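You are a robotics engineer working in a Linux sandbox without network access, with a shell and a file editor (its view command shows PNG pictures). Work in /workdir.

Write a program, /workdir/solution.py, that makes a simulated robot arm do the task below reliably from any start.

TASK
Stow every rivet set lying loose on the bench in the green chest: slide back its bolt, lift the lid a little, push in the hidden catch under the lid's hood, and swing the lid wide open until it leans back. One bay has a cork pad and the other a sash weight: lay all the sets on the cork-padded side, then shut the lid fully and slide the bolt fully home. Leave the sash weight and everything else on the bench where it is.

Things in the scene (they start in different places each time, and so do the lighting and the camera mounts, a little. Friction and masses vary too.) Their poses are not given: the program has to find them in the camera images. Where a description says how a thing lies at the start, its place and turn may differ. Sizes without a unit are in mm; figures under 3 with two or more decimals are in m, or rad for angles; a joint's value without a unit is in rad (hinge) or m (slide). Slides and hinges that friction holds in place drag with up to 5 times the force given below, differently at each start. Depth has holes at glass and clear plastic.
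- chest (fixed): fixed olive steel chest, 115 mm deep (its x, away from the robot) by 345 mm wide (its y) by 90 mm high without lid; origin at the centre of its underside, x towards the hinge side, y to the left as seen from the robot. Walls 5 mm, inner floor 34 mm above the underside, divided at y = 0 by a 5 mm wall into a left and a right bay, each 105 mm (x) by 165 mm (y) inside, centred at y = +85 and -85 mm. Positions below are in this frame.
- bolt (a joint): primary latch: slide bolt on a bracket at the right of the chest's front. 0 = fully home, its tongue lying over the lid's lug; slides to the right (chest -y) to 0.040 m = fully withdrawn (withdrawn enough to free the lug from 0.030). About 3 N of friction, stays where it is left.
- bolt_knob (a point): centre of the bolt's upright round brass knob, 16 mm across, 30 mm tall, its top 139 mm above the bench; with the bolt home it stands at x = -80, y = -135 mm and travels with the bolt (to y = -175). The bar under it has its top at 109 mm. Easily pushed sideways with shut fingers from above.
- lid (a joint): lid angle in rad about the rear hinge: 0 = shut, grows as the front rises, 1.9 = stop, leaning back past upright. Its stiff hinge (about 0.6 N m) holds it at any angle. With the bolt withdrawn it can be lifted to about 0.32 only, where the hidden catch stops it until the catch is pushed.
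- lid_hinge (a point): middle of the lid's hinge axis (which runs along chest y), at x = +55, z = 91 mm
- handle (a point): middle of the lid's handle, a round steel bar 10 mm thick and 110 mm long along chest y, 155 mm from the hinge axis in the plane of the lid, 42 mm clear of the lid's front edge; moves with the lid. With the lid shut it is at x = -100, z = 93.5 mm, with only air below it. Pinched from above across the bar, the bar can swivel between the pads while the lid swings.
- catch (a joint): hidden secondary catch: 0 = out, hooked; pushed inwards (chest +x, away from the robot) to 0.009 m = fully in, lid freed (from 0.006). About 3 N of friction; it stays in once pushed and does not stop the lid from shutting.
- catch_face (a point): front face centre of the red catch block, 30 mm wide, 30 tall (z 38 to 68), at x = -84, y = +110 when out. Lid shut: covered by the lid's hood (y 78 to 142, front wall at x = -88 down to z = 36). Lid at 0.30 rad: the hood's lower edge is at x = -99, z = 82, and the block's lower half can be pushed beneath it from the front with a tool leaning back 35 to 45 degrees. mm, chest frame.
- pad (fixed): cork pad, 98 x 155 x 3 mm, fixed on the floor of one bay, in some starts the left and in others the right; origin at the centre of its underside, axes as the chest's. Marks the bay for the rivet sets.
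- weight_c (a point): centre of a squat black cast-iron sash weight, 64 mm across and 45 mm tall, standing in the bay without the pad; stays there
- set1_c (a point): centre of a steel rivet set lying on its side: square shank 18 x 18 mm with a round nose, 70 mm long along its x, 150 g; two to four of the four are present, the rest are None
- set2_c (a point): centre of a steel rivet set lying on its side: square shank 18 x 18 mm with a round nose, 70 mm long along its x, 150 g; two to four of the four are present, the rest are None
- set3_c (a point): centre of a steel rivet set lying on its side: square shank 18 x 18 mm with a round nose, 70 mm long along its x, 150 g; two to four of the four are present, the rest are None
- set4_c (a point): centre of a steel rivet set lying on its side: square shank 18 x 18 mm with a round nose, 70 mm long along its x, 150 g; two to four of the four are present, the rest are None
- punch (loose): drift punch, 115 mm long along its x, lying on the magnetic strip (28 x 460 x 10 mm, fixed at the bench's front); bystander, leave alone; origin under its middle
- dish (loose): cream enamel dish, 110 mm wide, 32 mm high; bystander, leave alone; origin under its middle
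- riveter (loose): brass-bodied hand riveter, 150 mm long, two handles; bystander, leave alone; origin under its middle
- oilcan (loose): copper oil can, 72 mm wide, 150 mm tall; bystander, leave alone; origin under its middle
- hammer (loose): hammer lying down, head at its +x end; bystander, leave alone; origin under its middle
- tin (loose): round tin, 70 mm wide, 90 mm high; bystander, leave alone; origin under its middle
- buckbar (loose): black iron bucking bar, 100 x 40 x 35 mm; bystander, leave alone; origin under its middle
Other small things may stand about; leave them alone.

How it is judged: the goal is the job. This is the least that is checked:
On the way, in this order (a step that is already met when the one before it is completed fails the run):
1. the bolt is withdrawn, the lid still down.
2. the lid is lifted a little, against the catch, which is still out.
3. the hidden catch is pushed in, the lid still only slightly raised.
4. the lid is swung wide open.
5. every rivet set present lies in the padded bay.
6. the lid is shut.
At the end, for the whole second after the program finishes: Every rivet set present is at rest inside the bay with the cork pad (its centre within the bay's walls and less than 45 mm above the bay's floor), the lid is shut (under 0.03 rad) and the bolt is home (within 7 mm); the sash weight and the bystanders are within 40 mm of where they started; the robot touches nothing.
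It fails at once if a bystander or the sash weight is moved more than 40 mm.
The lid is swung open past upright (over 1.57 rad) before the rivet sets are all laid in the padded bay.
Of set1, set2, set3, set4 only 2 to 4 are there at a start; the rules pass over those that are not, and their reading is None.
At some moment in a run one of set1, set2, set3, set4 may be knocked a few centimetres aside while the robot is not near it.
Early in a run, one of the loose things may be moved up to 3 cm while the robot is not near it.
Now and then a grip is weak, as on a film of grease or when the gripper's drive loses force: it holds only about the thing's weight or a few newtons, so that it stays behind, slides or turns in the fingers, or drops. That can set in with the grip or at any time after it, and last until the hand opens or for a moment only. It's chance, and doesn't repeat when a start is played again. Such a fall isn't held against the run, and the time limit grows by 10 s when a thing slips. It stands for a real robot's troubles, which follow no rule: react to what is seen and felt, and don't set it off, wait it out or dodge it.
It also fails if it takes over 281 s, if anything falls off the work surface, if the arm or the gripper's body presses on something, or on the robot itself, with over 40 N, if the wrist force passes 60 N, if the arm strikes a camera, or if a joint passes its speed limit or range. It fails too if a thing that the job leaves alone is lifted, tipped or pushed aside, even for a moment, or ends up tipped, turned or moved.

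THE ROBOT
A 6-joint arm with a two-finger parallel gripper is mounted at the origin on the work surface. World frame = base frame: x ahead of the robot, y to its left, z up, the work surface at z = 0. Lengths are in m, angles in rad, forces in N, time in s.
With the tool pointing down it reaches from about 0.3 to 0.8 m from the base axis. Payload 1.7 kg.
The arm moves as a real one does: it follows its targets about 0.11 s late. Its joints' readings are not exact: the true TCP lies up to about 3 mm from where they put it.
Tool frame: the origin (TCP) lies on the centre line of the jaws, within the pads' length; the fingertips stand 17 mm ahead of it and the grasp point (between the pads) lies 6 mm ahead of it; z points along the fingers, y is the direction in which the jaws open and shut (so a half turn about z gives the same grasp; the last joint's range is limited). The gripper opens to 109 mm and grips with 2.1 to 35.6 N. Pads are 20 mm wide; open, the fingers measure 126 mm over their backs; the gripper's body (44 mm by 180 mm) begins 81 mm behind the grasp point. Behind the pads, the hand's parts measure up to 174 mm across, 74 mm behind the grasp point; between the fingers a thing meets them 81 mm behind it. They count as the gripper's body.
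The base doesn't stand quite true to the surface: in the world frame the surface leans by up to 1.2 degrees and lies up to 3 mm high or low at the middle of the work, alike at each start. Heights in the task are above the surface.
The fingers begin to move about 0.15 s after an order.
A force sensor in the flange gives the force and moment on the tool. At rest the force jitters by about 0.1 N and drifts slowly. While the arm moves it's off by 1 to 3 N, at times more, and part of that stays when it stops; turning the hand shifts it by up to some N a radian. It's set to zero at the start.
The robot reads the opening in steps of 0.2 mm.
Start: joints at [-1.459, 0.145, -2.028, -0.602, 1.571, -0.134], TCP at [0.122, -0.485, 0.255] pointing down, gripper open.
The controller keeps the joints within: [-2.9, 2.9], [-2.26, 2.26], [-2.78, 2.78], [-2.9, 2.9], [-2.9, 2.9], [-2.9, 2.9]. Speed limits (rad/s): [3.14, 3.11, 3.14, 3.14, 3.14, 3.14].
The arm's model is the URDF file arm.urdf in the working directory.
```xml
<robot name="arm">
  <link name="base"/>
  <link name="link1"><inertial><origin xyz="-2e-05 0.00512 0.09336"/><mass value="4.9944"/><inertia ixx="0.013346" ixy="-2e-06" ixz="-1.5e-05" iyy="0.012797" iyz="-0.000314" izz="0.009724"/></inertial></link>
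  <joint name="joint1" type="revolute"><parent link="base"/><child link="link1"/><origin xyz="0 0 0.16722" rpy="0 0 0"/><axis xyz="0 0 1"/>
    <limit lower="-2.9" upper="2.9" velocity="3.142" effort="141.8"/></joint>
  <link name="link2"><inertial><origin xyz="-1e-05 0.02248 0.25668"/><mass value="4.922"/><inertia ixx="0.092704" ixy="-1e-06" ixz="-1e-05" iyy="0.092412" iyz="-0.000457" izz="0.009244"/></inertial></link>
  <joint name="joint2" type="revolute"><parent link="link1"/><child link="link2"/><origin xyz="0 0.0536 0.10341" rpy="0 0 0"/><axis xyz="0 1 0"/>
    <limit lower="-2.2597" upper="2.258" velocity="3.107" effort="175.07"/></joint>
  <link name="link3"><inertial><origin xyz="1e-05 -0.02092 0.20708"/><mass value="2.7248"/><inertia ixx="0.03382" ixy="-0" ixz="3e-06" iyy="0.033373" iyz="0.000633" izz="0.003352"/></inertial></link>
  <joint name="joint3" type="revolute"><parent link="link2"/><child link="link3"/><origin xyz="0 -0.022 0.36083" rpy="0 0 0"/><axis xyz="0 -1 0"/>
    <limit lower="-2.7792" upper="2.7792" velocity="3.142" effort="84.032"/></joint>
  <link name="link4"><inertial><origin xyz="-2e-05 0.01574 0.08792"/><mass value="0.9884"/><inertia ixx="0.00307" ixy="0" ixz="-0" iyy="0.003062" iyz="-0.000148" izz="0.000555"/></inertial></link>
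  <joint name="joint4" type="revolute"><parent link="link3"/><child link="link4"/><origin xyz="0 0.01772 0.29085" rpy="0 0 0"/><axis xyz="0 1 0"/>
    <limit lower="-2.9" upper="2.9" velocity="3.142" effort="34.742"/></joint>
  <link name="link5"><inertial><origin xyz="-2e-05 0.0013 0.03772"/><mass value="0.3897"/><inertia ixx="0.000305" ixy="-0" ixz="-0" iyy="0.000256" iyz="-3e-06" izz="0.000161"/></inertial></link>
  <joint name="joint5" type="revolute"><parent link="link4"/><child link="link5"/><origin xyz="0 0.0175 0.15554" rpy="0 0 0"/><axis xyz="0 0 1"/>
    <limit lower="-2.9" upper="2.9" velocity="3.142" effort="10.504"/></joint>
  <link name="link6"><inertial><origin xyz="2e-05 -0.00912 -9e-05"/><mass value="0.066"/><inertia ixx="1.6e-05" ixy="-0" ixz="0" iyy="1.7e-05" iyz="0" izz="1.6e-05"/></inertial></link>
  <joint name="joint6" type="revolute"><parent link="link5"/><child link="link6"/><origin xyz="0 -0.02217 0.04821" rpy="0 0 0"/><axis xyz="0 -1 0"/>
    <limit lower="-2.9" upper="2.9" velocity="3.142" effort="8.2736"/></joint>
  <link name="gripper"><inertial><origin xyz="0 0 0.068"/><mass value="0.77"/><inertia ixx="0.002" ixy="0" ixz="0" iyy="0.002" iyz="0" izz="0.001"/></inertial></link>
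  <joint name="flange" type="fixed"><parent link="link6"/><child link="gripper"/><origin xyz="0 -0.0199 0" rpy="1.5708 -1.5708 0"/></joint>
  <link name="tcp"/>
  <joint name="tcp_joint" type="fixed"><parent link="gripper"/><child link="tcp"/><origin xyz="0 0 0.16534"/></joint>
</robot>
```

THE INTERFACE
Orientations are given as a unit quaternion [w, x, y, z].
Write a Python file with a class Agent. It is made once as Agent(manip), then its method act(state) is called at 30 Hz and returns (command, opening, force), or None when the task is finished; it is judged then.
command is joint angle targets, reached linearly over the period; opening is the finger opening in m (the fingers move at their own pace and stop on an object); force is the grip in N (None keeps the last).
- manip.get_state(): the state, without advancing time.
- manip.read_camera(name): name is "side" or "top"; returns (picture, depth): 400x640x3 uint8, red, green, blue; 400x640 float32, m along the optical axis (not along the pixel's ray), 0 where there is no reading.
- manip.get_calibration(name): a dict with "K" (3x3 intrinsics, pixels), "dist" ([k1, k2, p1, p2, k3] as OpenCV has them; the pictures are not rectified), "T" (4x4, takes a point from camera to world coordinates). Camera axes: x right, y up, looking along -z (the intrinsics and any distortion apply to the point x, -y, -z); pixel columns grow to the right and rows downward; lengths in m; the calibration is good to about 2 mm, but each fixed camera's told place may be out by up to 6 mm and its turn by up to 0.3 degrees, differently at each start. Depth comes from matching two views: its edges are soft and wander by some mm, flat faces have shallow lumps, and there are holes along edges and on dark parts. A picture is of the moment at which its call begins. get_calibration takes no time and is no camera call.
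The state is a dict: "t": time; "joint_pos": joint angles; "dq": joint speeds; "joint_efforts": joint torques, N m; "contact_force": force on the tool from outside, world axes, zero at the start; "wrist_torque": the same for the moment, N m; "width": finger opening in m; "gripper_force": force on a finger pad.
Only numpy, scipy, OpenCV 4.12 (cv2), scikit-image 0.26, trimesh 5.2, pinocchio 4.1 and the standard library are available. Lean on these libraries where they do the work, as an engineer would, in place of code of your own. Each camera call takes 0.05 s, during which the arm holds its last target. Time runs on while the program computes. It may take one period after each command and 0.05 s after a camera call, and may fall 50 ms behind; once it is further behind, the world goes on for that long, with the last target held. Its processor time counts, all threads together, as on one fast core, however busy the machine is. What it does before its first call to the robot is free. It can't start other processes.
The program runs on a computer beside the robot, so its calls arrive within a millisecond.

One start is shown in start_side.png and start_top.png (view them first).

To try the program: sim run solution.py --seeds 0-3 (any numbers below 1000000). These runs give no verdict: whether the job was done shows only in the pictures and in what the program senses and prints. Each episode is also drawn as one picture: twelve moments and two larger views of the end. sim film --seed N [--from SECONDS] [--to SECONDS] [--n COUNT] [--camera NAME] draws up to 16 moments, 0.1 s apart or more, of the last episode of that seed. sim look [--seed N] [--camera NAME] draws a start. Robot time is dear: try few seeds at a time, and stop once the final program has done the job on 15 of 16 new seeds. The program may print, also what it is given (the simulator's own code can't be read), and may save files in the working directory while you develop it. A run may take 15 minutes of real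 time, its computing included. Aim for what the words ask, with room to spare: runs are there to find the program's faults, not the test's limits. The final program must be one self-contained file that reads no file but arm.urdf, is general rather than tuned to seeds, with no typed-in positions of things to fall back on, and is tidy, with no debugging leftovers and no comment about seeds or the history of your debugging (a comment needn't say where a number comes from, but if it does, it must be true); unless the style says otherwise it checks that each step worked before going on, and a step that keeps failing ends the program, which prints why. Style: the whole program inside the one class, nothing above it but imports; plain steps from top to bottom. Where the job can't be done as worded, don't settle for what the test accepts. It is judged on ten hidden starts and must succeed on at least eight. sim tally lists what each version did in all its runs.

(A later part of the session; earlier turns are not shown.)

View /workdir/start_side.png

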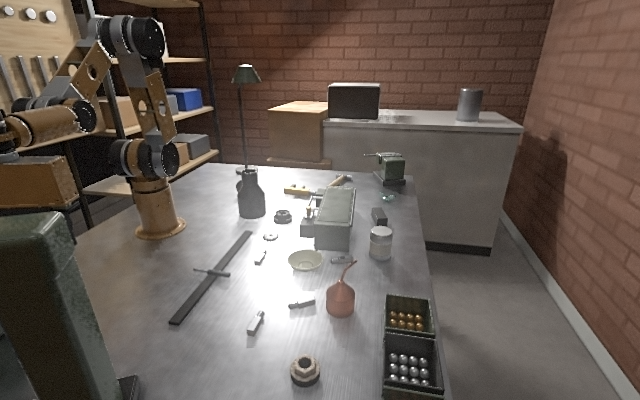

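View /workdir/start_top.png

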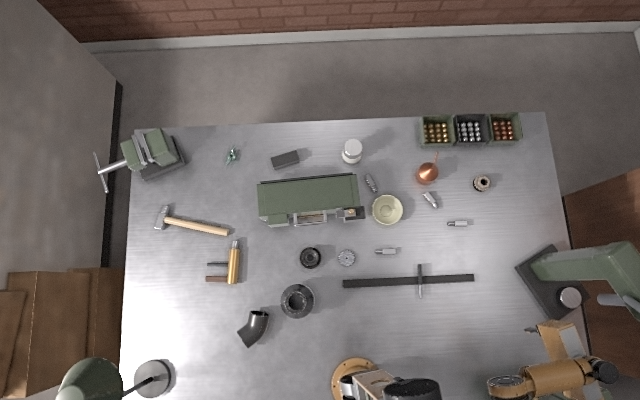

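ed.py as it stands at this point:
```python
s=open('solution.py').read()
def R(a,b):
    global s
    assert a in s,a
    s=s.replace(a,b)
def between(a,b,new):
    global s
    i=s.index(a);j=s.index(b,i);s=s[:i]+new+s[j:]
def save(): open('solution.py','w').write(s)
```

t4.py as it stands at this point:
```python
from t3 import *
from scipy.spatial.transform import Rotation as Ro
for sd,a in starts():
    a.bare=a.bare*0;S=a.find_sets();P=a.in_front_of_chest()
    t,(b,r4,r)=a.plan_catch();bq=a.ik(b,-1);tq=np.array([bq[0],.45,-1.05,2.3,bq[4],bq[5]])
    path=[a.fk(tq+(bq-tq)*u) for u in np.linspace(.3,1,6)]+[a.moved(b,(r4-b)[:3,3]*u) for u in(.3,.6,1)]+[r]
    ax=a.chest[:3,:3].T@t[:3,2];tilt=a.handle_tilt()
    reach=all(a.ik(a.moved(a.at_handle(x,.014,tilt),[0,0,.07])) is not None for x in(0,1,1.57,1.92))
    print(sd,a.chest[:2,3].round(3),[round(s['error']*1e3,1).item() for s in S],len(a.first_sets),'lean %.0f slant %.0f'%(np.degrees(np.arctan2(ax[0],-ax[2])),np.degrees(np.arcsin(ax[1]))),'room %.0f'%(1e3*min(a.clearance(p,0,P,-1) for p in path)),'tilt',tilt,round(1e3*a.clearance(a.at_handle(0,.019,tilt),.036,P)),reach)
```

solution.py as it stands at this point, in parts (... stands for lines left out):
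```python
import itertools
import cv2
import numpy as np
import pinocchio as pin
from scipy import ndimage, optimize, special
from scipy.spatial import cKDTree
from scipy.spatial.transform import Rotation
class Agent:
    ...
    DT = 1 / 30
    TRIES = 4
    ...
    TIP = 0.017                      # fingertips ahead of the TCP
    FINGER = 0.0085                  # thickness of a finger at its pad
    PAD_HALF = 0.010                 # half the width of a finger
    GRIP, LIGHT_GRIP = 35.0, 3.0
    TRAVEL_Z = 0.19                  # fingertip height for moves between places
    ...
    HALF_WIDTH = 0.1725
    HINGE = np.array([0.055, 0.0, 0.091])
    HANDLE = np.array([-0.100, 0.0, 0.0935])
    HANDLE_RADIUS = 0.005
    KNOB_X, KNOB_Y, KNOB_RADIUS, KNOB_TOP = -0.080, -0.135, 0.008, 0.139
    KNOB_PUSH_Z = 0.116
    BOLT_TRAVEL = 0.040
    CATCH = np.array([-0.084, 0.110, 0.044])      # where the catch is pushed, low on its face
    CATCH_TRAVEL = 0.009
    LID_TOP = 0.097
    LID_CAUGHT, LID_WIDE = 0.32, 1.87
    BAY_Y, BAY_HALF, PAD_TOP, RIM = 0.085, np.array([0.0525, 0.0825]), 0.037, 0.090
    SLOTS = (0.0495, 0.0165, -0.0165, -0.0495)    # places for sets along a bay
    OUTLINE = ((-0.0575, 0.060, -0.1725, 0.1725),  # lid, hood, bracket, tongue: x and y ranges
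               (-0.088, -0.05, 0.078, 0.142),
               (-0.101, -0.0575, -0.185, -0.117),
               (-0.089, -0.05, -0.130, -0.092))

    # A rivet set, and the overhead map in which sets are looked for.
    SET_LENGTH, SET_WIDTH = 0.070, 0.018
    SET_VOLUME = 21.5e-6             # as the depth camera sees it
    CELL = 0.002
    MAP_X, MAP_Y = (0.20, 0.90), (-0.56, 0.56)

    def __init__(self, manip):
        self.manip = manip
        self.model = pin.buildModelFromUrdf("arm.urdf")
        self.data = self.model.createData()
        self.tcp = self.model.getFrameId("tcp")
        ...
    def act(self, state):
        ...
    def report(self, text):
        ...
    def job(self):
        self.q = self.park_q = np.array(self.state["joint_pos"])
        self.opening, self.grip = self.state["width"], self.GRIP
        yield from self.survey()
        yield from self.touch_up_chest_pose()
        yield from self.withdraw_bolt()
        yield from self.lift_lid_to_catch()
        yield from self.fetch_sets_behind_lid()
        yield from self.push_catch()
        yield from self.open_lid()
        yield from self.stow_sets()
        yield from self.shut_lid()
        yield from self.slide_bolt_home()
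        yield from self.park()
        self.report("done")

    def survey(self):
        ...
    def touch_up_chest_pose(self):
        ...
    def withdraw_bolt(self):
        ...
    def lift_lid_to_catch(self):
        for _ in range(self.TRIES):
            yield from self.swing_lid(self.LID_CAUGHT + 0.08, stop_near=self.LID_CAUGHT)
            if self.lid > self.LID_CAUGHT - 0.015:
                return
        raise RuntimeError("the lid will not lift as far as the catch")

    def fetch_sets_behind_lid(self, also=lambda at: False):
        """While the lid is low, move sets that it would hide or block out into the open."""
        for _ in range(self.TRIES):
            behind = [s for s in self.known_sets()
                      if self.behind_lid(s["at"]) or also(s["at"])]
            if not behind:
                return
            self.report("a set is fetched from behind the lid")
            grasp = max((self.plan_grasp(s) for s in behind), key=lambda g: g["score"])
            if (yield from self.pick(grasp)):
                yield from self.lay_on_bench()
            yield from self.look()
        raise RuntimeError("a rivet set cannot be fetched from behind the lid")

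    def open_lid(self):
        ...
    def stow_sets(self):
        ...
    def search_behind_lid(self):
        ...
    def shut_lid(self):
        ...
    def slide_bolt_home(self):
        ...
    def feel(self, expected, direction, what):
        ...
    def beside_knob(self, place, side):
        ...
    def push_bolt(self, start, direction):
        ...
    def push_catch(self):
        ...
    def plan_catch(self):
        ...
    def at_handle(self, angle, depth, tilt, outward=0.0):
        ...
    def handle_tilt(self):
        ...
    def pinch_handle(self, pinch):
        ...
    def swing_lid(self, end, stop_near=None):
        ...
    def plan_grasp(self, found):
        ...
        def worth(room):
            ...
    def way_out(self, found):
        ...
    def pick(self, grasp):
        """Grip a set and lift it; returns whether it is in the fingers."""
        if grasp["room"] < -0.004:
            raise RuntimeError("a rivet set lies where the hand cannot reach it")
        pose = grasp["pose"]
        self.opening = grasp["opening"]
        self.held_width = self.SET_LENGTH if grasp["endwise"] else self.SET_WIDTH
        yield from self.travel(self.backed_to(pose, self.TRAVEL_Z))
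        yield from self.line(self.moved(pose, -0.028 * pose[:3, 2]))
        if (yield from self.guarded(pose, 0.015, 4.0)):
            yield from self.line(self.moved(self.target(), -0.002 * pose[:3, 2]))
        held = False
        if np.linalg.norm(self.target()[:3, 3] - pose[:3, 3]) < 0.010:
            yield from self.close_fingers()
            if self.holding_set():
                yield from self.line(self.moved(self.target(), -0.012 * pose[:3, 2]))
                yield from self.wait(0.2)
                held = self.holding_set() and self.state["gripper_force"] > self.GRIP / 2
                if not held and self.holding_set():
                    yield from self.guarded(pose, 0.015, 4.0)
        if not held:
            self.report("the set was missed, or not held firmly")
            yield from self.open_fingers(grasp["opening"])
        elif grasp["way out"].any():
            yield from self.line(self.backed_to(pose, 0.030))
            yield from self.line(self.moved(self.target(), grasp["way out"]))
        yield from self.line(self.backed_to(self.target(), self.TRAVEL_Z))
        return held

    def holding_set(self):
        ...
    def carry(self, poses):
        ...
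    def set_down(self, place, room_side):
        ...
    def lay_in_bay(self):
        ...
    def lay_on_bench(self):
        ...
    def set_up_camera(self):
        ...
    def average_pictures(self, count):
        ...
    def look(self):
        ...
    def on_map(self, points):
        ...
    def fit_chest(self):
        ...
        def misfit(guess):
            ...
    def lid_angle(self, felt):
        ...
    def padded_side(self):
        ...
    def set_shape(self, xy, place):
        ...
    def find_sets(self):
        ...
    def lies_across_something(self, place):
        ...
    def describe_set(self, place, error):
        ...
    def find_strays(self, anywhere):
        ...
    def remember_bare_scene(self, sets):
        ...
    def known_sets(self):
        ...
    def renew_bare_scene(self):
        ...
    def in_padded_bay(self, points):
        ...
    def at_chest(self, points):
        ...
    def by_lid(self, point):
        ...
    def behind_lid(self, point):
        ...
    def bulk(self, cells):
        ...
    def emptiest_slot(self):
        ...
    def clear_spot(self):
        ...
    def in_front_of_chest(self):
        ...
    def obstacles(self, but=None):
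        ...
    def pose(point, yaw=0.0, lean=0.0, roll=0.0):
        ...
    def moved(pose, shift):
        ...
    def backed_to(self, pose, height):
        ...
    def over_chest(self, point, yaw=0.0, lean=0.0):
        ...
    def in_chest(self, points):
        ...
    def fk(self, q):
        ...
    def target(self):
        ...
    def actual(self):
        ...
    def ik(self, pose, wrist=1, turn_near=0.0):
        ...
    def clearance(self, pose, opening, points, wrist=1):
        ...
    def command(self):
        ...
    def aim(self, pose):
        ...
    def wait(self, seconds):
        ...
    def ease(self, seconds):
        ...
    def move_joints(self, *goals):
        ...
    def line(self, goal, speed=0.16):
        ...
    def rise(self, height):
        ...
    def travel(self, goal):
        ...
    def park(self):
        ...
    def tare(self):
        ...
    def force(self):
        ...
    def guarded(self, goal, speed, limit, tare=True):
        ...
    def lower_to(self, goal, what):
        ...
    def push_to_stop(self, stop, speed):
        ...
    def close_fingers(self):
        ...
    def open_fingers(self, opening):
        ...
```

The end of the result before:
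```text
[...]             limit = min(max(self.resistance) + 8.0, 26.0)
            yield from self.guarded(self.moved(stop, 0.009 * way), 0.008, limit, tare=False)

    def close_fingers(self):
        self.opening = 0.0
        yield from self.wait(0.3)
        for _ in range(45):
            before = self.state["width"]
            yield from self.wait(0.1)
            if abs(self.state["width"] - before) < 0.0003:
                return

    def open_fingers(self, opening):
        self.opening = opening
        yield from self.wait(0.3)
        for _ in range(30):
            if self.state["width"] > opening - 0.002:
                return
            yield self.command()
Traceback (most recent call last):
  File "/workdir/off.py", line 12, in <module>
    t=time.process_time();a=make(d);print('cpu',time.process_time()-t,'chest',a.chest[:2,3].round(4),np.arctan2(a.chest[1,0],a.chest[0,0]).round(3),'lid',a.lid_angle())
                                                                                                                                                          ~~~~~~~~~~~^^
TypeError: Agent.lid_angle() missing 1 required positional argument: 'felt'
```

```bash
cd /workdir; python3 - <<'E'
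from ed import *
R("(-0.56, 0.56)","(-0.66, 0.56)")
R("self.moved(self.target(), -0.012 * pose[:3, 2])","self.moved(self.target(), -0.018 * pose[:3, 2])")
R('''            behind = [s for s in self.known_sets()
                      if self.behind_lid(s["at"]) or also(s["at"])]''','''            behind = [s for s in self.known_sets() if in_the_way(s["at"])]''')
R("def fetch_sets_behind_lid(self, also=lambda at: False):","def fetch_sets_behind_lid(self, in_the_way):")
R("self.fetch_sets_behind_lid()","self.fetch_sets_behind_lid(self.behind_lid)")
save()
E
python3 t4.py | awk '{printf "%s:%d ", $1, gsub(/,/,",")+1}'; echo; sed -n 296,740p solution.py | cut -c1-130 | sed -n '20,450p'
```

```bash
cd /workdir; sed -i 's/np.arccos(-p\[2,2\])/np.arccos(min(1,-p[2,2]))/' wrap.txt; cat > f2.txt <<'E'
Dev=Agent
class Agent(Dev):
    def fetch_sets_behind_lid(s,f):
        if hasattr(s,'bay'): yield from super().fetch_sets_behind_lid(f)
E
cat solution.py wrap.txt f2.txt > devf.py; time sim run devf.py --seeds 8,21,32,20
```

```text
8:2 9:3 10:4 11:2 12:3 13:4 14:4 15:4 16:4 17:4 18:4 19:2 20:3 21:4 22:2 23:4 24:2 25:4 26:3 27:3 28:4 29:4 30:3 31:2 32:4 33:4 34:2 35:2 36:4 37:3 38:4 39:2 40:4 41:2 42:4 43:2 44:3 45:2 46:4 47:2 
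        tilt = max(rooms, key=rooms.get)
        if rooms[tilt] < 0.003:
            raise RuntimeError("there is no room for the hand at the handle")
        return tilt

    def pinch_handle(self, pinch):
        """Close lightly, let the hand centre itself on the bar, then grip; returns the shift."""
        self.opening = 0.036
        yield from self.travel(self.moved(pinch, -0.05 * pinch[:3, 2]))
        yield from self.lower_to(pinch, "handle")
        yield from self.tare()
        self.grip = self.LIGHT_GRIP
        yield from self.close_fingers()
        shift, across = np.zeros(3), pinch[:3, 1]
        for _ in range(75):
            push = self.force() @ across
            if abs(push) < 1.5 and self.state["width"] < 2 * self.HANDLE_RADIUS + 0.0008:
                break
            shift += across * np.clip(0.001 * push, -0.005, 0.005) * self.DT
            yield self.aim(self.moved(pinch, shift))
        self.grip = self.GRIP
        yield from self.wait(0.3)
        return shift

    def swing_lid(self, end, stop_near=None):
        """Swing the lid by its handle until it arrives, is stopped or slips away, then look.

        Sets self.lid to the angle seen, and returns whether the lid was stopped.
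        """
        start, sense = self.lid, np.sign(end - self.lid)
        # The bar rolls towards the fingertips as the lid rises, so it is then taken deeper.
        depth, tilt = 0.019 if sense > 0 else 0.014, self.handle_tilt()
        shift = yield from self.pinch_handle(self.at_handle(start, depth, tilt))

        angle, outward, speed, drag, blocked = start, 0.0, 0.0, [], False
        while sense * (end - angle) > 0.002:
            if not 0.006 < self.state["width"] < 0.020:
                self.report("the handle slipped")
                break
            force = self.force() @ self.chest[:3, :3]
            radial = force @ [-np.cos(angle), 0, np.sin(angle)]
            resistance = -sense * force @ [np.sin(angle), 0, np.cos(angle)]
            to_stop = np.inf if stop_near is None else sense * (stop_near - angle)
            limit = 30.0
            if to_stop > 0.04:
                drag.append(resistance)
            elif len(drag) > 10:
                limit = min(limit, max(drag[-20:]) + 7.0)
            blocked = resistance > limit or np.linalg.norm(force) > 40.0
            if blocked:
                break
            # Creep where the lid can meet the catch or the rim, and give way along the lid.
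            to_go = min(to_stop - 0.03, sense * (end - angle), abs(angle - start) - 0.04)
            speed = min(speed + 0.03, 0.42, 0.08 + 1.5 * max(to_go, 0.0))
            angle += sense * speed * self.DT
            outward += np.clip(0.0003 * radial, -0.01, 0.01) * self.DT
            yield self.aim(self.moved(self.at_handle(angle, depth, tilt, outward), shift))
        if sense * (end - angle) > 0.002:
            self.q = np.array(self.state["joint_pos"])
        yield from self.wait(0.2)

        hand = self.actual()
        bar = self.in_chest(hand[:3, 3] - depth * hand[:3, 2]) - self.HINGE
        yield from self.open_fingers(0.036)
        yield from self.line(self.moved(self.target(), -0.06 * hand[:3, 2]))
        yield from self.look()
        self.lid = self.lid_angle(np.arctan2(bar[2], -bar[0]) - 0.03 * sense)
        self.report(f"the lid stands at {self.lid:.3f} rad")
        return blocked

    # ------------------------------------------------------------------ work on the sets

    def plan_grasp(self, found):
        """Choose the most upright grip that keeps the hand clear of everything else.

        A set is gripped across its shank, or by its ends if there is no room beside it.
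        """
        at, yaw = found["at"], found["yaw"]
        floor = at[2] - self.SET_WIDTH / 2
        points = self.obstacles(found)
        points = points[(points[:, 2] > floor + 0.007) & (np.linalg.norm(points - at, axis=1) < 0.45)]
        leans, rolls = (0, 0.2, -0.2, 0.4, -0.4, 0.6, -0.6), (0, 0.1, -0.1, 0.2, -0.2)
        options = [(0.004 * abs(lean) + 0.012 * abs(roll) + 0.15 * abs(shift) + 0.1 * (0.04 - opening),
                    lean, roll, shift, opening) for lean, roll, shift, opening
                   in itertools.product(leans, rolls, (0, 0.008, -0.008), (0.040, 0.030))]
        if found["lying"]:
            options += [(0.007 + 0.004 * abs(lean) + 0.2 * abs(shift), lean, 0, shift, 0.088)
                        for lean, shift in itertools.product(leans, (0, 0.005, -0.005))]

        def worth(room):
            return min(room, 0.007) + 0.3 * np.clip(room - 0.007, 0, 0.010)

        best = {"score": -np.inf}
        for cost, lean, roll, shift, opening in sorted(options):
            if best["score"] >= worth(1.0) - cost:
                break
            endwise = opening > self.SET_LENGTH
            heading = yaw + endwise * np.pi / 2
            pose = self.pose(at + shift * np.array([np.cos(heading), np.sin(heading), 0]),
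                             heading, lean, roll)
            corner = self.PAD_HALF * abs(pose[2, 0]) + (opening / 2 + self.FINGER) * abs(pose[2, 1])
            pose = self.backed_to(pose, floor + max(0.004, corner + 0.001))
            room = self.clearance(pose, opening, points)
            if worth(room) - cost > best["score"]:
                above = self.backed_to(pose, self.TRAVEL_Z)
                room = min(room, self.clearance(above, opening, points))
            if worth(room) - cost > best["score"]:
                best = {"score": worth(room) - cost, "room": room, "pose": pose,
                        "opening": opening, "endwise": endwise}
        best["regrip"] = best["endwise"] or not (found["whole"] or self.in_padded_bay(at))
        best["way out"], best["by lid"] = self.way_out(found), self.by_lid(at)
        return best

    def way_out(self, found):
        """How a set must be drawn aside to come up clear of the bolt's overhanging bracket."""
        along = np.array([np.cos(found["yaw"]), np.sin(found["yaw"]), 0.0])
        x0, x1, y0, y1 = self.OUTLINE[2]
        middle, half = np.array([x0 + x1, y0 + y1]) / 2, np.array([x1 - x0, y1 - y0]) / 2
        reach = 0.040 if found["whole"] else 0.055
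        body = self.in_chest(found["at"] + np.linspace(-reach, reach, 9)[:, None] * along)
        away = np.minimum(body[4] - [*middle, 0], 0) * [1, 1, 0]
        if found["at"][2] > 0.03 or not away.any():
            return np.zeros(3)
        away /= np.linalg.norm(away)
        for distance in np.arange(0, 0.06, 0.01):
            if np.all(np.any(np.abs((body + distance * away)[:, :2] - middle) > half + 0.012, axis=1)):
                break
        return self.chest[:3, :3] @ away * distance

    def pick(self, grasp):
        """Grip a set and lift it; returns whether it is in the fingers."""
        if grasp["room"] < -0.004:
            raise RuntimeError("a rivet set lies where the hand cannot reach it")
        pose = grasp["pose"]
        self.opening = grasp["opening"]
        self.held_width = self.SET_LENGTH if grasp["endwise"] else self.SET_WIDTH
        yield from self.travel(self.backed_to(pose, self.TRAVEL_Z))
        yield from self.line(self.moved(pose, -0.028 * pose[:3, 2]))
        if (yield from self.guarded(pose, 0.015, 4.0)):
            yield from self.line(self.moved(self.target(), -0.002 * pose[:3, 2]))
        held = False
        if np.linalg.norm(self.target()[:3, 3] - pose[:3, 3]) < 0.010:
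            yield from self.close_fingers()
            if self.holding_set():
                yield from self.line(self.moved(self.target(), -0.018 * pose[:3, 2]))
                yield from self.wait(0.2)
                held = self.holding_set() and self.state["gripper_force"] > self.GRIP / 2
                if not held and self.holding_set():
                    yield from self.guarded(pose, 0.015, 4.0)
        if not held:
            self.report("the set was missed, or not held firmly")
            yield from self.open_fingers(grasp["opening"])
        elif grasp["way out"].any():
            yield from self.line(self.backed_to(pose, 0.030))
            yield from self.line(self.moved(self.target(), grasp["way out"]))
        yield from self.line(self.backed_to(self.target(), self.TRAVEL_Z))
        return held

    def holding_set(self):
        return -0.007 < self.state["width"] - self.held_width < 0.009

    def carry(self, poses):
        """Move through the poses for as long as the set is held; returns whether it still is."""
        for pose in poses:
            if self.holding_set():
                yield from self.line(pose, 0.2)
        if not self.holding_set():
            self.report("the set dropped on the way")
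        return self.holding_set()

    def set_down(self, place, room_side):
        """Lower the set until it touches the surface at place, let go and draw back.

        A set that hangs on end is put down aslant, to fall towards +y or -y of place's heading.
        """
        yield from self.guarded(self.moved(place, [0, 0, 0.001]), 0.014, 4.0)
        early = self.actual()[2, 3] - place[2, 3]
        if early > 0.027 and self.holding_set():
            self.report("the set hangs on end and is put down aslant")
            place = place.copy()
            place[:3, :3] = place[:3, :3] @ Rotation.from_euler("x", -0.4 * room_side).as_matrix()
            yield from self.line(self.moved(self.target(), [0, 0, 0.01]))
            yield from self.line(self.moved(place, [0, 0, early + 0.012]))
            yield from self.guarded(self.moved(place, [0, 0, 0.018]), 0.014, 4.0)
        yield from self.open_fingers(self.held_width + 0.009)
        yield from self.line(self.backed_to(self.target(), self.TRAVEL_Z))

    def lay_in_bay(self):
        """Lay the set in the emptiest place on the pad; returns whether it got there."""
        slot = self.bay + self.emptiest_slot()
        x, y, _ = self.in_chest(self.target()[:3, 3])
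        route = [(-0.02, y)] if x > 0 and abs(y) > self.HALF_WIDTH else []    # round the open lid
        route = [self.over_chest([*point, self.TRAVEL_Z]) for point in route + [(0, slot)]]
        if not (yield from self.carry(route + [self.over_chest([0, slot, self.RIM + 0.003])])):
            return False
        yield from self.set_down(self.over_chest([0, slot, self.PAD_TOP]), np.sign(self.bay - slot))
        return True

    def lay_on_bench(self):
        """Put a set that is held awkwardly on a clear spot, where it can be gripped afresh."""
        spot, jaws = self.clear_spot(), self.target()[:3, 1]
        yaw = np.arctan2(jaws[1], jaws[0]) + np.pi / 2
        self.places.append(spot)
        if (yield from self.carry([self.pose([*spot, z], yaw) for z in (self.TRAVEL_Z, 0.06)])):
            yield from self.set_down(self.pose([*spot, 0.0], yaw), 1)

    # ------------------------------------------------------------------ seeing

    def set_up_camera(self):
        """Fit the bench's plane and prepare the overhead map."""
        calibration = self.manip.get_calibration("top")
        K, dist, camera = calibration["K"], calibration["dist"], calibration["T"]
        pixels = np.stack(np.meshgrid(np.arange(640.0), np.arange(400.0)), -1)
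        flat = cv2.undistortPoints(pixels.reshape(-1, 1, 2), K, dist).reshape(400, 640, 2)
        rays = np.dstack([flat, np.ones((400, 640))]) * [1, -1, -1]

        _, depth = self.average_pictures(3)
        points = ((rays * depth[..., None]) @ camera[:3, :3].T + camera[:3, 3])[depth > 0]
        points = points[self.on_map(points) & (np.abs(points[:, 2]) < 0.04)]
        basis = np.c_[points[:, :2], np.ones(len(points))]
        inside = np.ones(len(points), bool)
        for band in (0.015, 0.008, 0.005, 0.004):
            plane = np.linalg.lstsq(basis[inside], points[inside, 2], rcond=None)[0]
            inside = np.abs(basis @ plane - points[:, 2]) < band
        self.bench = np.eye(4)
        self.bench[:3, :3] = Rotation.from_rotvec([plane[1], -plane[0], 0]).as_matrix()
        self.bench[2, 3] = plane[2]

        camera = np.linalg.inv(self.bench) @ camera
        self.eye, self.rays = camera[:3, 3], rays @ camera[:3, :3].T
        cells = np.stack(np.meshgrid(np.arange(*self.MAP_X, self.CELL),
                                     np.arange(*self.MAP_Y, self.CELL),
                                     self.SET_WIDTH, indexing="ij"), -1)[:, :, 0]
        seen = (cells.reshape(-1, 3) - self.eye) @ camera[:3, :3] * [1, -1, -1]
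        pixels = cv2.projectPoints(seen, np.zeros(3), np.zeros(3), K, dist)[0]
        self.map_pixels = pixels.reshape(*cells.shape[:2], 2).astype(np.float32)
        self.map_xy = cells[..., :2]

    def average_pictures(self, count):
        pictures, depths = zip(*(self.manip.read_camera("top") for _ in range(count)))
        readings = np.count_nonzero(depths, axis=0)
        depth = np.sum(depths, axis=0) / np.maximum(readings, 1)
        return np.mean(pictures, axis=0, dtype=np.float32), depth

    def look(self):
        """Take the arm out of view and measure the scene."""
        yield from self.park()
        self.colour, depth = self.average_pictures(8)
        self.valid = depth > 0
        nearest = ndimage.distance_transform_edt(~self.valid, return_distances=False,
                                                 return_indices=True)
        self.points = self.eye + self.rays * depth[tuple(nearest)][..., None]
        self.map = cv2.remap(self.points.astype(np.float32), self.map_pixels, None, cv2.INTER_LINEAR)
        self.height = self.map[..., 2]

    def on_map(self, points):
        x, y = points[..., 0], points[..., 1]
        return (x > self.MAP_X[0]) & (x < self.MAP_X[1]) & (y > self.MAP_Y[0]) & (y < self.MAP_Y[1])

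    def fit_chest(self):
        """Fit the shut chest's outline to the largest flat top of the lid's height."""
        z = self.points[..., 2]
        level = (np.abs(z - self.LID_TOP) < 0.008) & self.on_map(self.points)
        labels, count = ndimage.label(ndimage.binary_opening(level, np.ones((5, 5))))
        areas = np.bincount(labels.ravel())[1:]
        if count == 0 or areas.max() < 1500:
            raise RuntimeError("the chest is not to be seen")
        lid = labels == 1 + areas.argmax()
        self.lid_top = np.median(z[lid])
        centre = self.points[lid][:, :2].mean(0)
        across = np.linalg.eigh(np.cov(self.points[lid][:, :2].T))[1][:, 0]

        near = ndimage.binary_dilation(lid, iterations=14)
        rays = self.rays[near]
        xy = (self.eye + rays * ((self.LID_TOP - self.eye[2]) / rays[:, 2:]))[:, :2]
        # The camera also sees the front wall, so only what is nearly at lid height counts there.
        top = np.clip((z[near] - 0.045) / 0.045, 0, 1)

        def misfit(guess):
            local = (xy - guess[:2]) @ Rotation.from_euler("z", guess[2]).as_matrix()[:2, :2]
            depth_inside = np.max([np.min([local[:, 0] - x0, x1 - local[:, 0], local[:, 1] - y0,
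                                           y1 - local[:, 1]], axis=0)
                                   for x0, x1, y0, y1 in self.OUTLINE], axis=0)
            return 0.5 + 0.5 * np.tanh(depth_inside / 0.003) - top

        fit = optimize.least_squares(misfit, [*centre, np.arctan(across[1] / across[0])],
                                     x_scale=[0.01, 0.01, 0.1], loss="soft_l1", f_scale=0.3)
        self.chest = np.eye(4)
        self.chest[:3, :3] = Rotation.from_euler("z", fit.x[2]).as_matrix()
        self.chest[:2, 3] = fit.x[:2]

    def lid_angle(self, felt):
        """The angle about the hinge at which the most points lie in the lid's plate.

        Where the camera sees the lid edge-on, the angle felt by the hand is taken.
        """
        eye = self.in_chest(self.eye) - self.HINGE
        edge_on = np.arctan2(eye[2], -eye[0])
        if abs(felt - edge_on) < 0.2:
            return felt
        arm = self.in_chest(self.points[self.valid]) - self.HINGE
        reach = np.hypot(arm[:, 0], arm[:, 2])
        keep = (np.abs(arm[:, 1]) < 0.15) & (reach > 0.045) & (reach < 0.105) & (arm[:, 2] > 0)
        angles, reach = np.arctan2(arm[keep, 2], -arm[keep, 0]), reach[keep]
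        if len(angles) < 50:
            raise RuntimeError("the lid is not to be seen")
        if np.median(angles) < edge_on:
            angles -= (self.lid_top - self.HINGE[2]) / reach
        counts, edges = np.histogram(angles, np.arange(-0.2, 2.2, 0.02))
        peak = edges[ndimage.gaussian_filter1d(counts * 1.0, 2).argmax()] + 0.01
        return float(np.median(angles[np.abs(angles - peak) < 0.1]))

    def padded_side(self):
        """+1 if the cork pad is in the left bay, -1 if in the right one."""
        local = self.in_chest(self.points)
        redness = (self.colour[..., 0] - self.colour[..., 1]) / (self.colour.sum(-1) + 30)
        left, right = (np.mean(redness[(np.abs(local[..., 0]) < 0.04)
                                       & (np.abs(local[..., 1] - y) < 0.06)])
                       for y in (self.BAY_Y, -self.BAY_Y))
        if abs(left - right) < 0.02:
            raise RuntimeError("the cork pad cannot be told from the other bay")
        return 1 if left > right else -1

    def set_shape(self, xy, place):
        """The heights that the depth camera gives of a lying set, and its close surroundings."""
        x, y = xy[..., 0] - place[0], xy[..., 1] - place[1]
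        along = np.abs(x * np.cos(place[2]) + y * np.sin(place[2])) - self.SET_LENGTH / 2
        across = np.abs(y * np.cos(place[2]) - x * np.sin(place[2])) - self.SET_WIDTH / 2
        shape = self.SET_WIDTH * special.expit(-along / 0.0028) * special.expit(-across / 0.0023)
        return shape, (along < 0.012) & (across < 0.011)

    def find_sets(self):
        """Whatever has a set's shape and stands above the bare scene, best match first."""
        rise = self.height - self.bare
        flat = (np.abs(rise) < 0.005).astype(np.float32)
        lumps = cv2.blur(rise * flat, (25, 25)) / (cv2.blur(flat, (25, 25)) + 0.01)
        steep = ndimage.morphological_gradient(self.bare, 3) > 0.025
        usable = ~(ndimage.binary_dilation(rise > 0.045, iterations=3) | steep)
        rise = (rise - lumps) * usable

        # Coarse search at half resolution for a ridge of the right size.
        coarse = np.clip(rise[::2, ::2], 0, 0.025)
        grid = np.dstack(np.meshgrid(*[np.arange(-12, 13) * 2 * self.CELL] * 2, indexing="ij"))
        yaws, scores = np.arange(12) * np.pi / 12, []
        for yaw in yaws:
            shape, window = self.set_shape(grid, (0, 0, yaw))
            kernel = (shape - shape[window].mean()) * window
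            scores.append(cv2.filter2D(coarse, -1, kernel / np.sum(kernel * shape)))
        score = np.max(scores, axis=0)
        peaks = np.argwhere((score == ndimage.maximum_filter(score, 7)) & (score > 0.55))

        sets = []
        for i, j in peaks:
            patch = np.s_[max(2 * i - 32, 0):2 * i + 33, max(2 * j - 32, 0):2 * j + 33]
            place = [*self.map_xy[2 * i, 2 * j], yaws[np.argmax([s[i, j] for s in scores])]]
            for _ in range(2):
                cells = self.set_shape(self.map_xy[patch], place)[1] & usable[patch]
                xy, seen = self.map_xy[patch][cells], rise[patch][cells]
                if len(seen) < 550:
                    break
                fit = optimize.least_squares(lambda p: self.set_shape(xy, p)[0] - seen, place,
                                             x_scale=[0.01, 0.01, 0.3], max_nfev=8)
                place = fit.x
            else:
                error = np.sqrt(np.mean(fit.fun ** 2))
                if error < 0.0026 or (error < 0.0034 and not self.lies_across_something(place)):
                    sets.append(self.describe_set(place, error))
        sets.sort(key=lambda s: s["error"])
        return [s for k, s in enumerate(sets)
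                if all(np.linalg.norm(s["at"] - other["at"]) > 0.015 for other in sets[:k])]

    def lies_across_something(self, place):
        """Whether something shows on both sides of a ridge, as the strip does under the punch."""
        turn = Rotation.from_euler("z", place[2]).as_matrix()[:2, :2]
        local = np.dstack(np.meshgrid(np.linspace(-0.03, 0.03, 7), (-0.02, 0.02), indexing="ij"))
        cells = (local @ turn.T + place[:2] - self.map_xy[0, 0]) / self.CELL
        sides = ndimage.map_coordinates(self.height, np.moveaxis(cells, -1, 0), order=1)
        return 0.006 < sides.min(1).max() < 0.025

    def describe_set(self, place, error):
        shape, cells = self.set_shape(self.map_xy, place)
        floor = np.median(self.bare[shape > self.SET_WIDTH / 2])
        top = np.array([*place[:2], self.SET_WIDTH])
        top += (self.eye - top) * floor / (self.eye[2] - self.SET_WIDTH)
        return {"at": top - [0, 0, self.SET_WIDTH / 2], "yaw": place[2], "cells": cells,
                "error": error, "lying": True, "whole": True}

    def find_strays(self, anywhere):
        """Sets jutting out of the padded bay or, if asked, tilted or half hidden elsewhere."""
        rise = self.height - self.bare
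        at_lid = ndimage.binary_dilation(self.bare > 0.115, iterations=5)
        new = ndimage.binary_opening((rise > 0.008) & ~at_lid, np.ones((4, 4)))
        labels, count = ndimage.label(new)
        strays = []
        for label in range(1, count + 1):
            blob = labels == label
            inside = self.in_padded_bay(self.map[blob].mean(0))
            if inside:
                if np.sum(blob & (self.height > self.RIM - 0.006)) < 12:
                    continue
                blob &= self.height > self.PAD_TOP + self.SET_WIDTH + 0.008
            elif not anywhere or not 0.25 < self.bulk(blob) < 2.5:
                continue
            points = self.map[blob]
            centre = np.average(points, axis=0, weights=rise[blob])
            gaps = np.linalg.norm(points[:, :2] - centre[:2], axis=1)
            top = max(points[gaps < gaps.min() + 0.006, 2].max(), self.SET_WIDTH)
            centre[2] = top - self.SET_WIDTH / 2
            axis = np.linalg.eigh(np.cov(points[:, :2].T))[1][:, 1]
            lying = np.ptp(points[:, :2] @ axis) > 0.058 and rise[blob].max() < 0.028
            strays.append({"at": centre, "yaw": np.arctan2(axis[1], axis[0]),
                           "lying": lying, "whole": False})
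        return strays

    def remember_bare_scene(self, sets):
        """Keep the present overhead map, less these sets, as the background."""
        self.bare = self.height.copy()
        for found in sets:
            self.bare[found["cells"] & (self.height < 0.026)] = 0.0

    def known_sets(self):
        """The best matches, as many as there are sets, near where sets were first seen or put."""
        sets = [s for s in self.find_sets()
                if np.linalg.norm(np.array(self.places) - s["at"][:2], axis=1).min() < 0.15]
        return sets[:len(self.first_sets)]
```

```text
seed 8: ran (187.42 s, 1.2 s of it while the program computed)
  peaks (forces smoothed over 0.04 s; joint_speed as a share of its limit): {'wrist_N': 29.47, 'joint_speed': 0.69}
  printed:
    LOG logs/319383
      0.2 s  found the chest and 2 rivet sets
      5.7 s  lid felt +4.1 mm from where it was seen
     12.2 s  handle felt +1.4 mm from where it was seen
     20.3 s  chest's end felt +3.0 mm from where it was seen
     28.9 s  bolt withdrawn by 39.9 mm
     40.5 s  the lid stands at 0.334 rad
     59.7 s  catch pushed in by 10.4 mm
     74.4 s  the lid stands at 1.892 rad
     74.4 s  the bay holds the bulk of 0.0 sets, 1 seen to fetch
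     74.4 s    grasp at [ 0.467 -0.31   0.004] tilt 0.00 open 0.040 room 0.0300 regrip False out [ 0. -0.  0.]
     93.1 s  the bay holds the bulk of 1.2 sets, 0 seen to fetch
    107.5 s  the lid stands at 0.436 rad
    107.5 s  a set is fetched from behind the lid
    107.5 s    grasp at [ 0.678 -0.099  0.006] tilt 0.20 open 0.040 room 0.0273 regrip False out [ 0. -0.  0.]
    140.2 s  the lid stands at 1.886 rad
    140.2 s  the bay holds the bulk of 1.1 sets, 1 seen to fetch
    140.2 s    grasp at [ 0.513 -0.259  0.003] tilt 0.00 open 0.040 room 0.0300 regrip False out [ 0. -0.  0.]
    158.7 s  the bay holds the bulk of 2.2 sets, 0 seen to fetch
    175.6 s  the lid stands at 0.009 rad
    184.2 s  bolt home within 0.8 mm
    186.1 s  done
seed 21: ran (191.68 s, 2.53 s of it while the program computed)
  peaks (forces smoothed over 0.04 s; joint_speed as a share of its limit): {'wrist_N': 35.07, 'joint_speed': 0.69}
  printed:
    LOG logs/345656
      0.5 s  found the chest and 4 rivet sets
      6.0 s  lid felt +5.9 mm from where it was seen
     11.8 s  handle felt -5.8 mm from where it was seen
     18.8 s  chest's end felt -7.7 mm from where it was seen
     27.1 s  bolt withdrawn by 39.7 mm
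     39.5 s  the lid stands at 0.337 rad
     55.8 s  catch pushed in by 9.9 mm
     69.8 s  the lid stands at 1.889 rad
     69.8 s  the bay holds the bulk of 0.0 sets, 4 seen to fetch
     69.8 s    grasp at [ 0.504 -0.423  0.004] tilt 0.00 open 0.040 room 0.0300 regrip False out [-0. -0.  0.]
     89.9 s  the bay holds the bulk of 1.0 sets, 3 seen to fetch
     89.9 s    grasp at [ 0.656 -0.318  0.004] tilt 0.00 open 0.040 room 0.0199 regrip False out [-0. -0.  0.]
    109.3 s  the bay holds the bulk of 2.1 sets, 2 seen to fetch
    109.3 s    grasp at [ 0.517 -0.078  0.004] tilt 0.10 open 0.040 room 0.0147 regrip False out [-0.  0.  0.]
    127.2 s  the bay holds the bulk of 3.1 sets, 1 seen to fetch
    127.2 s    grasp at [ 0.546 -0.196  0.005] tilt 0.40 open 0.088 room 0.0150 regrip True out [-0.004 -0.009  0.   ]
    144.9 s  the bay holds the bulk of 3.0 sets, 1 seen to fetch
    144.9 s    grasp at [ 0.484 -0.266  0.003] tilt 0.00 open 0.040 room 0.0229 regrip False out [-0. -0.  0.]
    163.0 s  the bay holds the bulk of 4.0 sets, 0 seen to fetch
    180.0 s  the lid stands at 0.005 rad
    188.4 s  bolt home within 0.6 mm
    190.3 s  done
seed 32: ran (176.26 s, 1.11 s of it while the program computed)
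  peaks (forces smoothed over 0.04 s; joint_speed as a share of its limit): {'wrist_N': 27.39, 'joint_speed': 0.69}
  printed:
    LOG logs/334140
      0.3 s  found the chest and 4 rivet sets
      6.0 s  lid felt +4.6 mm from where it was seen
     12.5 s  handle felt +0.9 mm from where it was seen
     19.2 s  chest's end felt -10.2 mm from where it was seen
     28.0 s  bolt withdrawn by 40.1 mm
     39.7 s  the lid stands at 0.339 rad
     56.2 s  catch pushed in by 9.9 mm
     70.5 s  the lid stands at 1.890 rad
     70.5 s  the bay holds the bulk of 0.0 sets, 4 seen to fetch
     70.5 s    grasp at [ 0.505 -0.338  0.004] tilt 0.00 open 0.040 room 0.0300 regrip False out [-0. -0.  0.]
     90.3 s  the bay holds the bulk of 1.1 sets, 3 seen to fetch
     90.3 s    grasp at [ 0.458 -0.179  0.004] tilt 0.00 open 0.040 room 0.0300 regrip False out [-0. -0.  0.]
    109.0 s  the bay holds the bulk of 2.1 sets, 2 seen to fetch
    109.0 s    grasp at [ 0.443 -0.41   0.004] tilt 0.00 open 0.040 room 0.0300 regrip False out [-0. -0.  0.]
    128.5 s  the bay holds the bulk of 3.0 sets, 1 seen to fetch
    128.5 s    grasp at [ 0.585 -0.402  0.004] tilt 0.20 open 0.040 room 0.0285 regrip False out [-0. -0.  0.]
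    147.1 s  the bay holds the bulk of 4.1 sets, 0 seen to fetch
    164.0 s  the lid stands at 0.008 rad
    172.9 s  bolt home within 0.3 mm
    174.9 s  done
seed 20: ran (158.22 s, 1.03 s of it while the program computed)
  peaks (forces smoothed over 0.04 s; joint_speed as a share of its limit): {'wrist_N': 24.27, 'joint_speed': 0.69}
  printed:
    LOG logs/318502
      0.4 s  found the chest and 3 rivet sets
      6.3 s  lid felt +9.3 mm from where it was seen
     12.9 s  handle felt +2.3 mm from where it was seen
     20.8 s  chest's end felt +1.1 mm from where it was seen
     29.4 s  bolt withdrawn by 40.2 mm
     41.8 s  the lid stands at 0.338 rad
     58.5 s  catch pushed in by 10.0 mm
     72.7 s  the lid stands at 1.910 rad
     72.7 s  the bay holds the bulk of 0.0 sets, 3 seen to fetch
     72.7 s    grasp at [ 0.602 -0.205  0.004] tilt 0.00 open 0.040 room 0.0300 regrip False out [ 0. -0.  0.]
     91.2 s  the bay holds the bulk of 0.9 sets, 2 seen to fetch
     91.2 s    grasp at [ 0.439 -0.385  0.004] tilt 0.00 open 0.040 room 0.0300 regrip False out [-0. -0.  0.]
    110.3 s  the bay holds the bulk of 1.9 sets, 1 seen to fetch
    110.3 s    grasp at [ 0.546 -0.344  0.004] tilt 0.00 open 0.040 room 0.0300 regrip False out [-0. -0.  0.]
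    128.8 s  the bay holds the bulk of 2.9 sets, 0 seen to fetch
    146.2 s  the lid stands at 0.008 rad
    154.9 s  bolt home within 0.2 mm
    156.8 s  done
seed 8 drawn, picture: /workdir/pics/film_72_8.png
seed 20 drawn, picture: /workdir/pics/film_72_20.png
seed 21 drawn, picture: /workdir/pics/film_72_21.png
seed 32 drawn, picture: /workdir/pics/film_72_32.png
4 run

real	4m51.643s
user	0m0.037s
sys	0m0.004s
```

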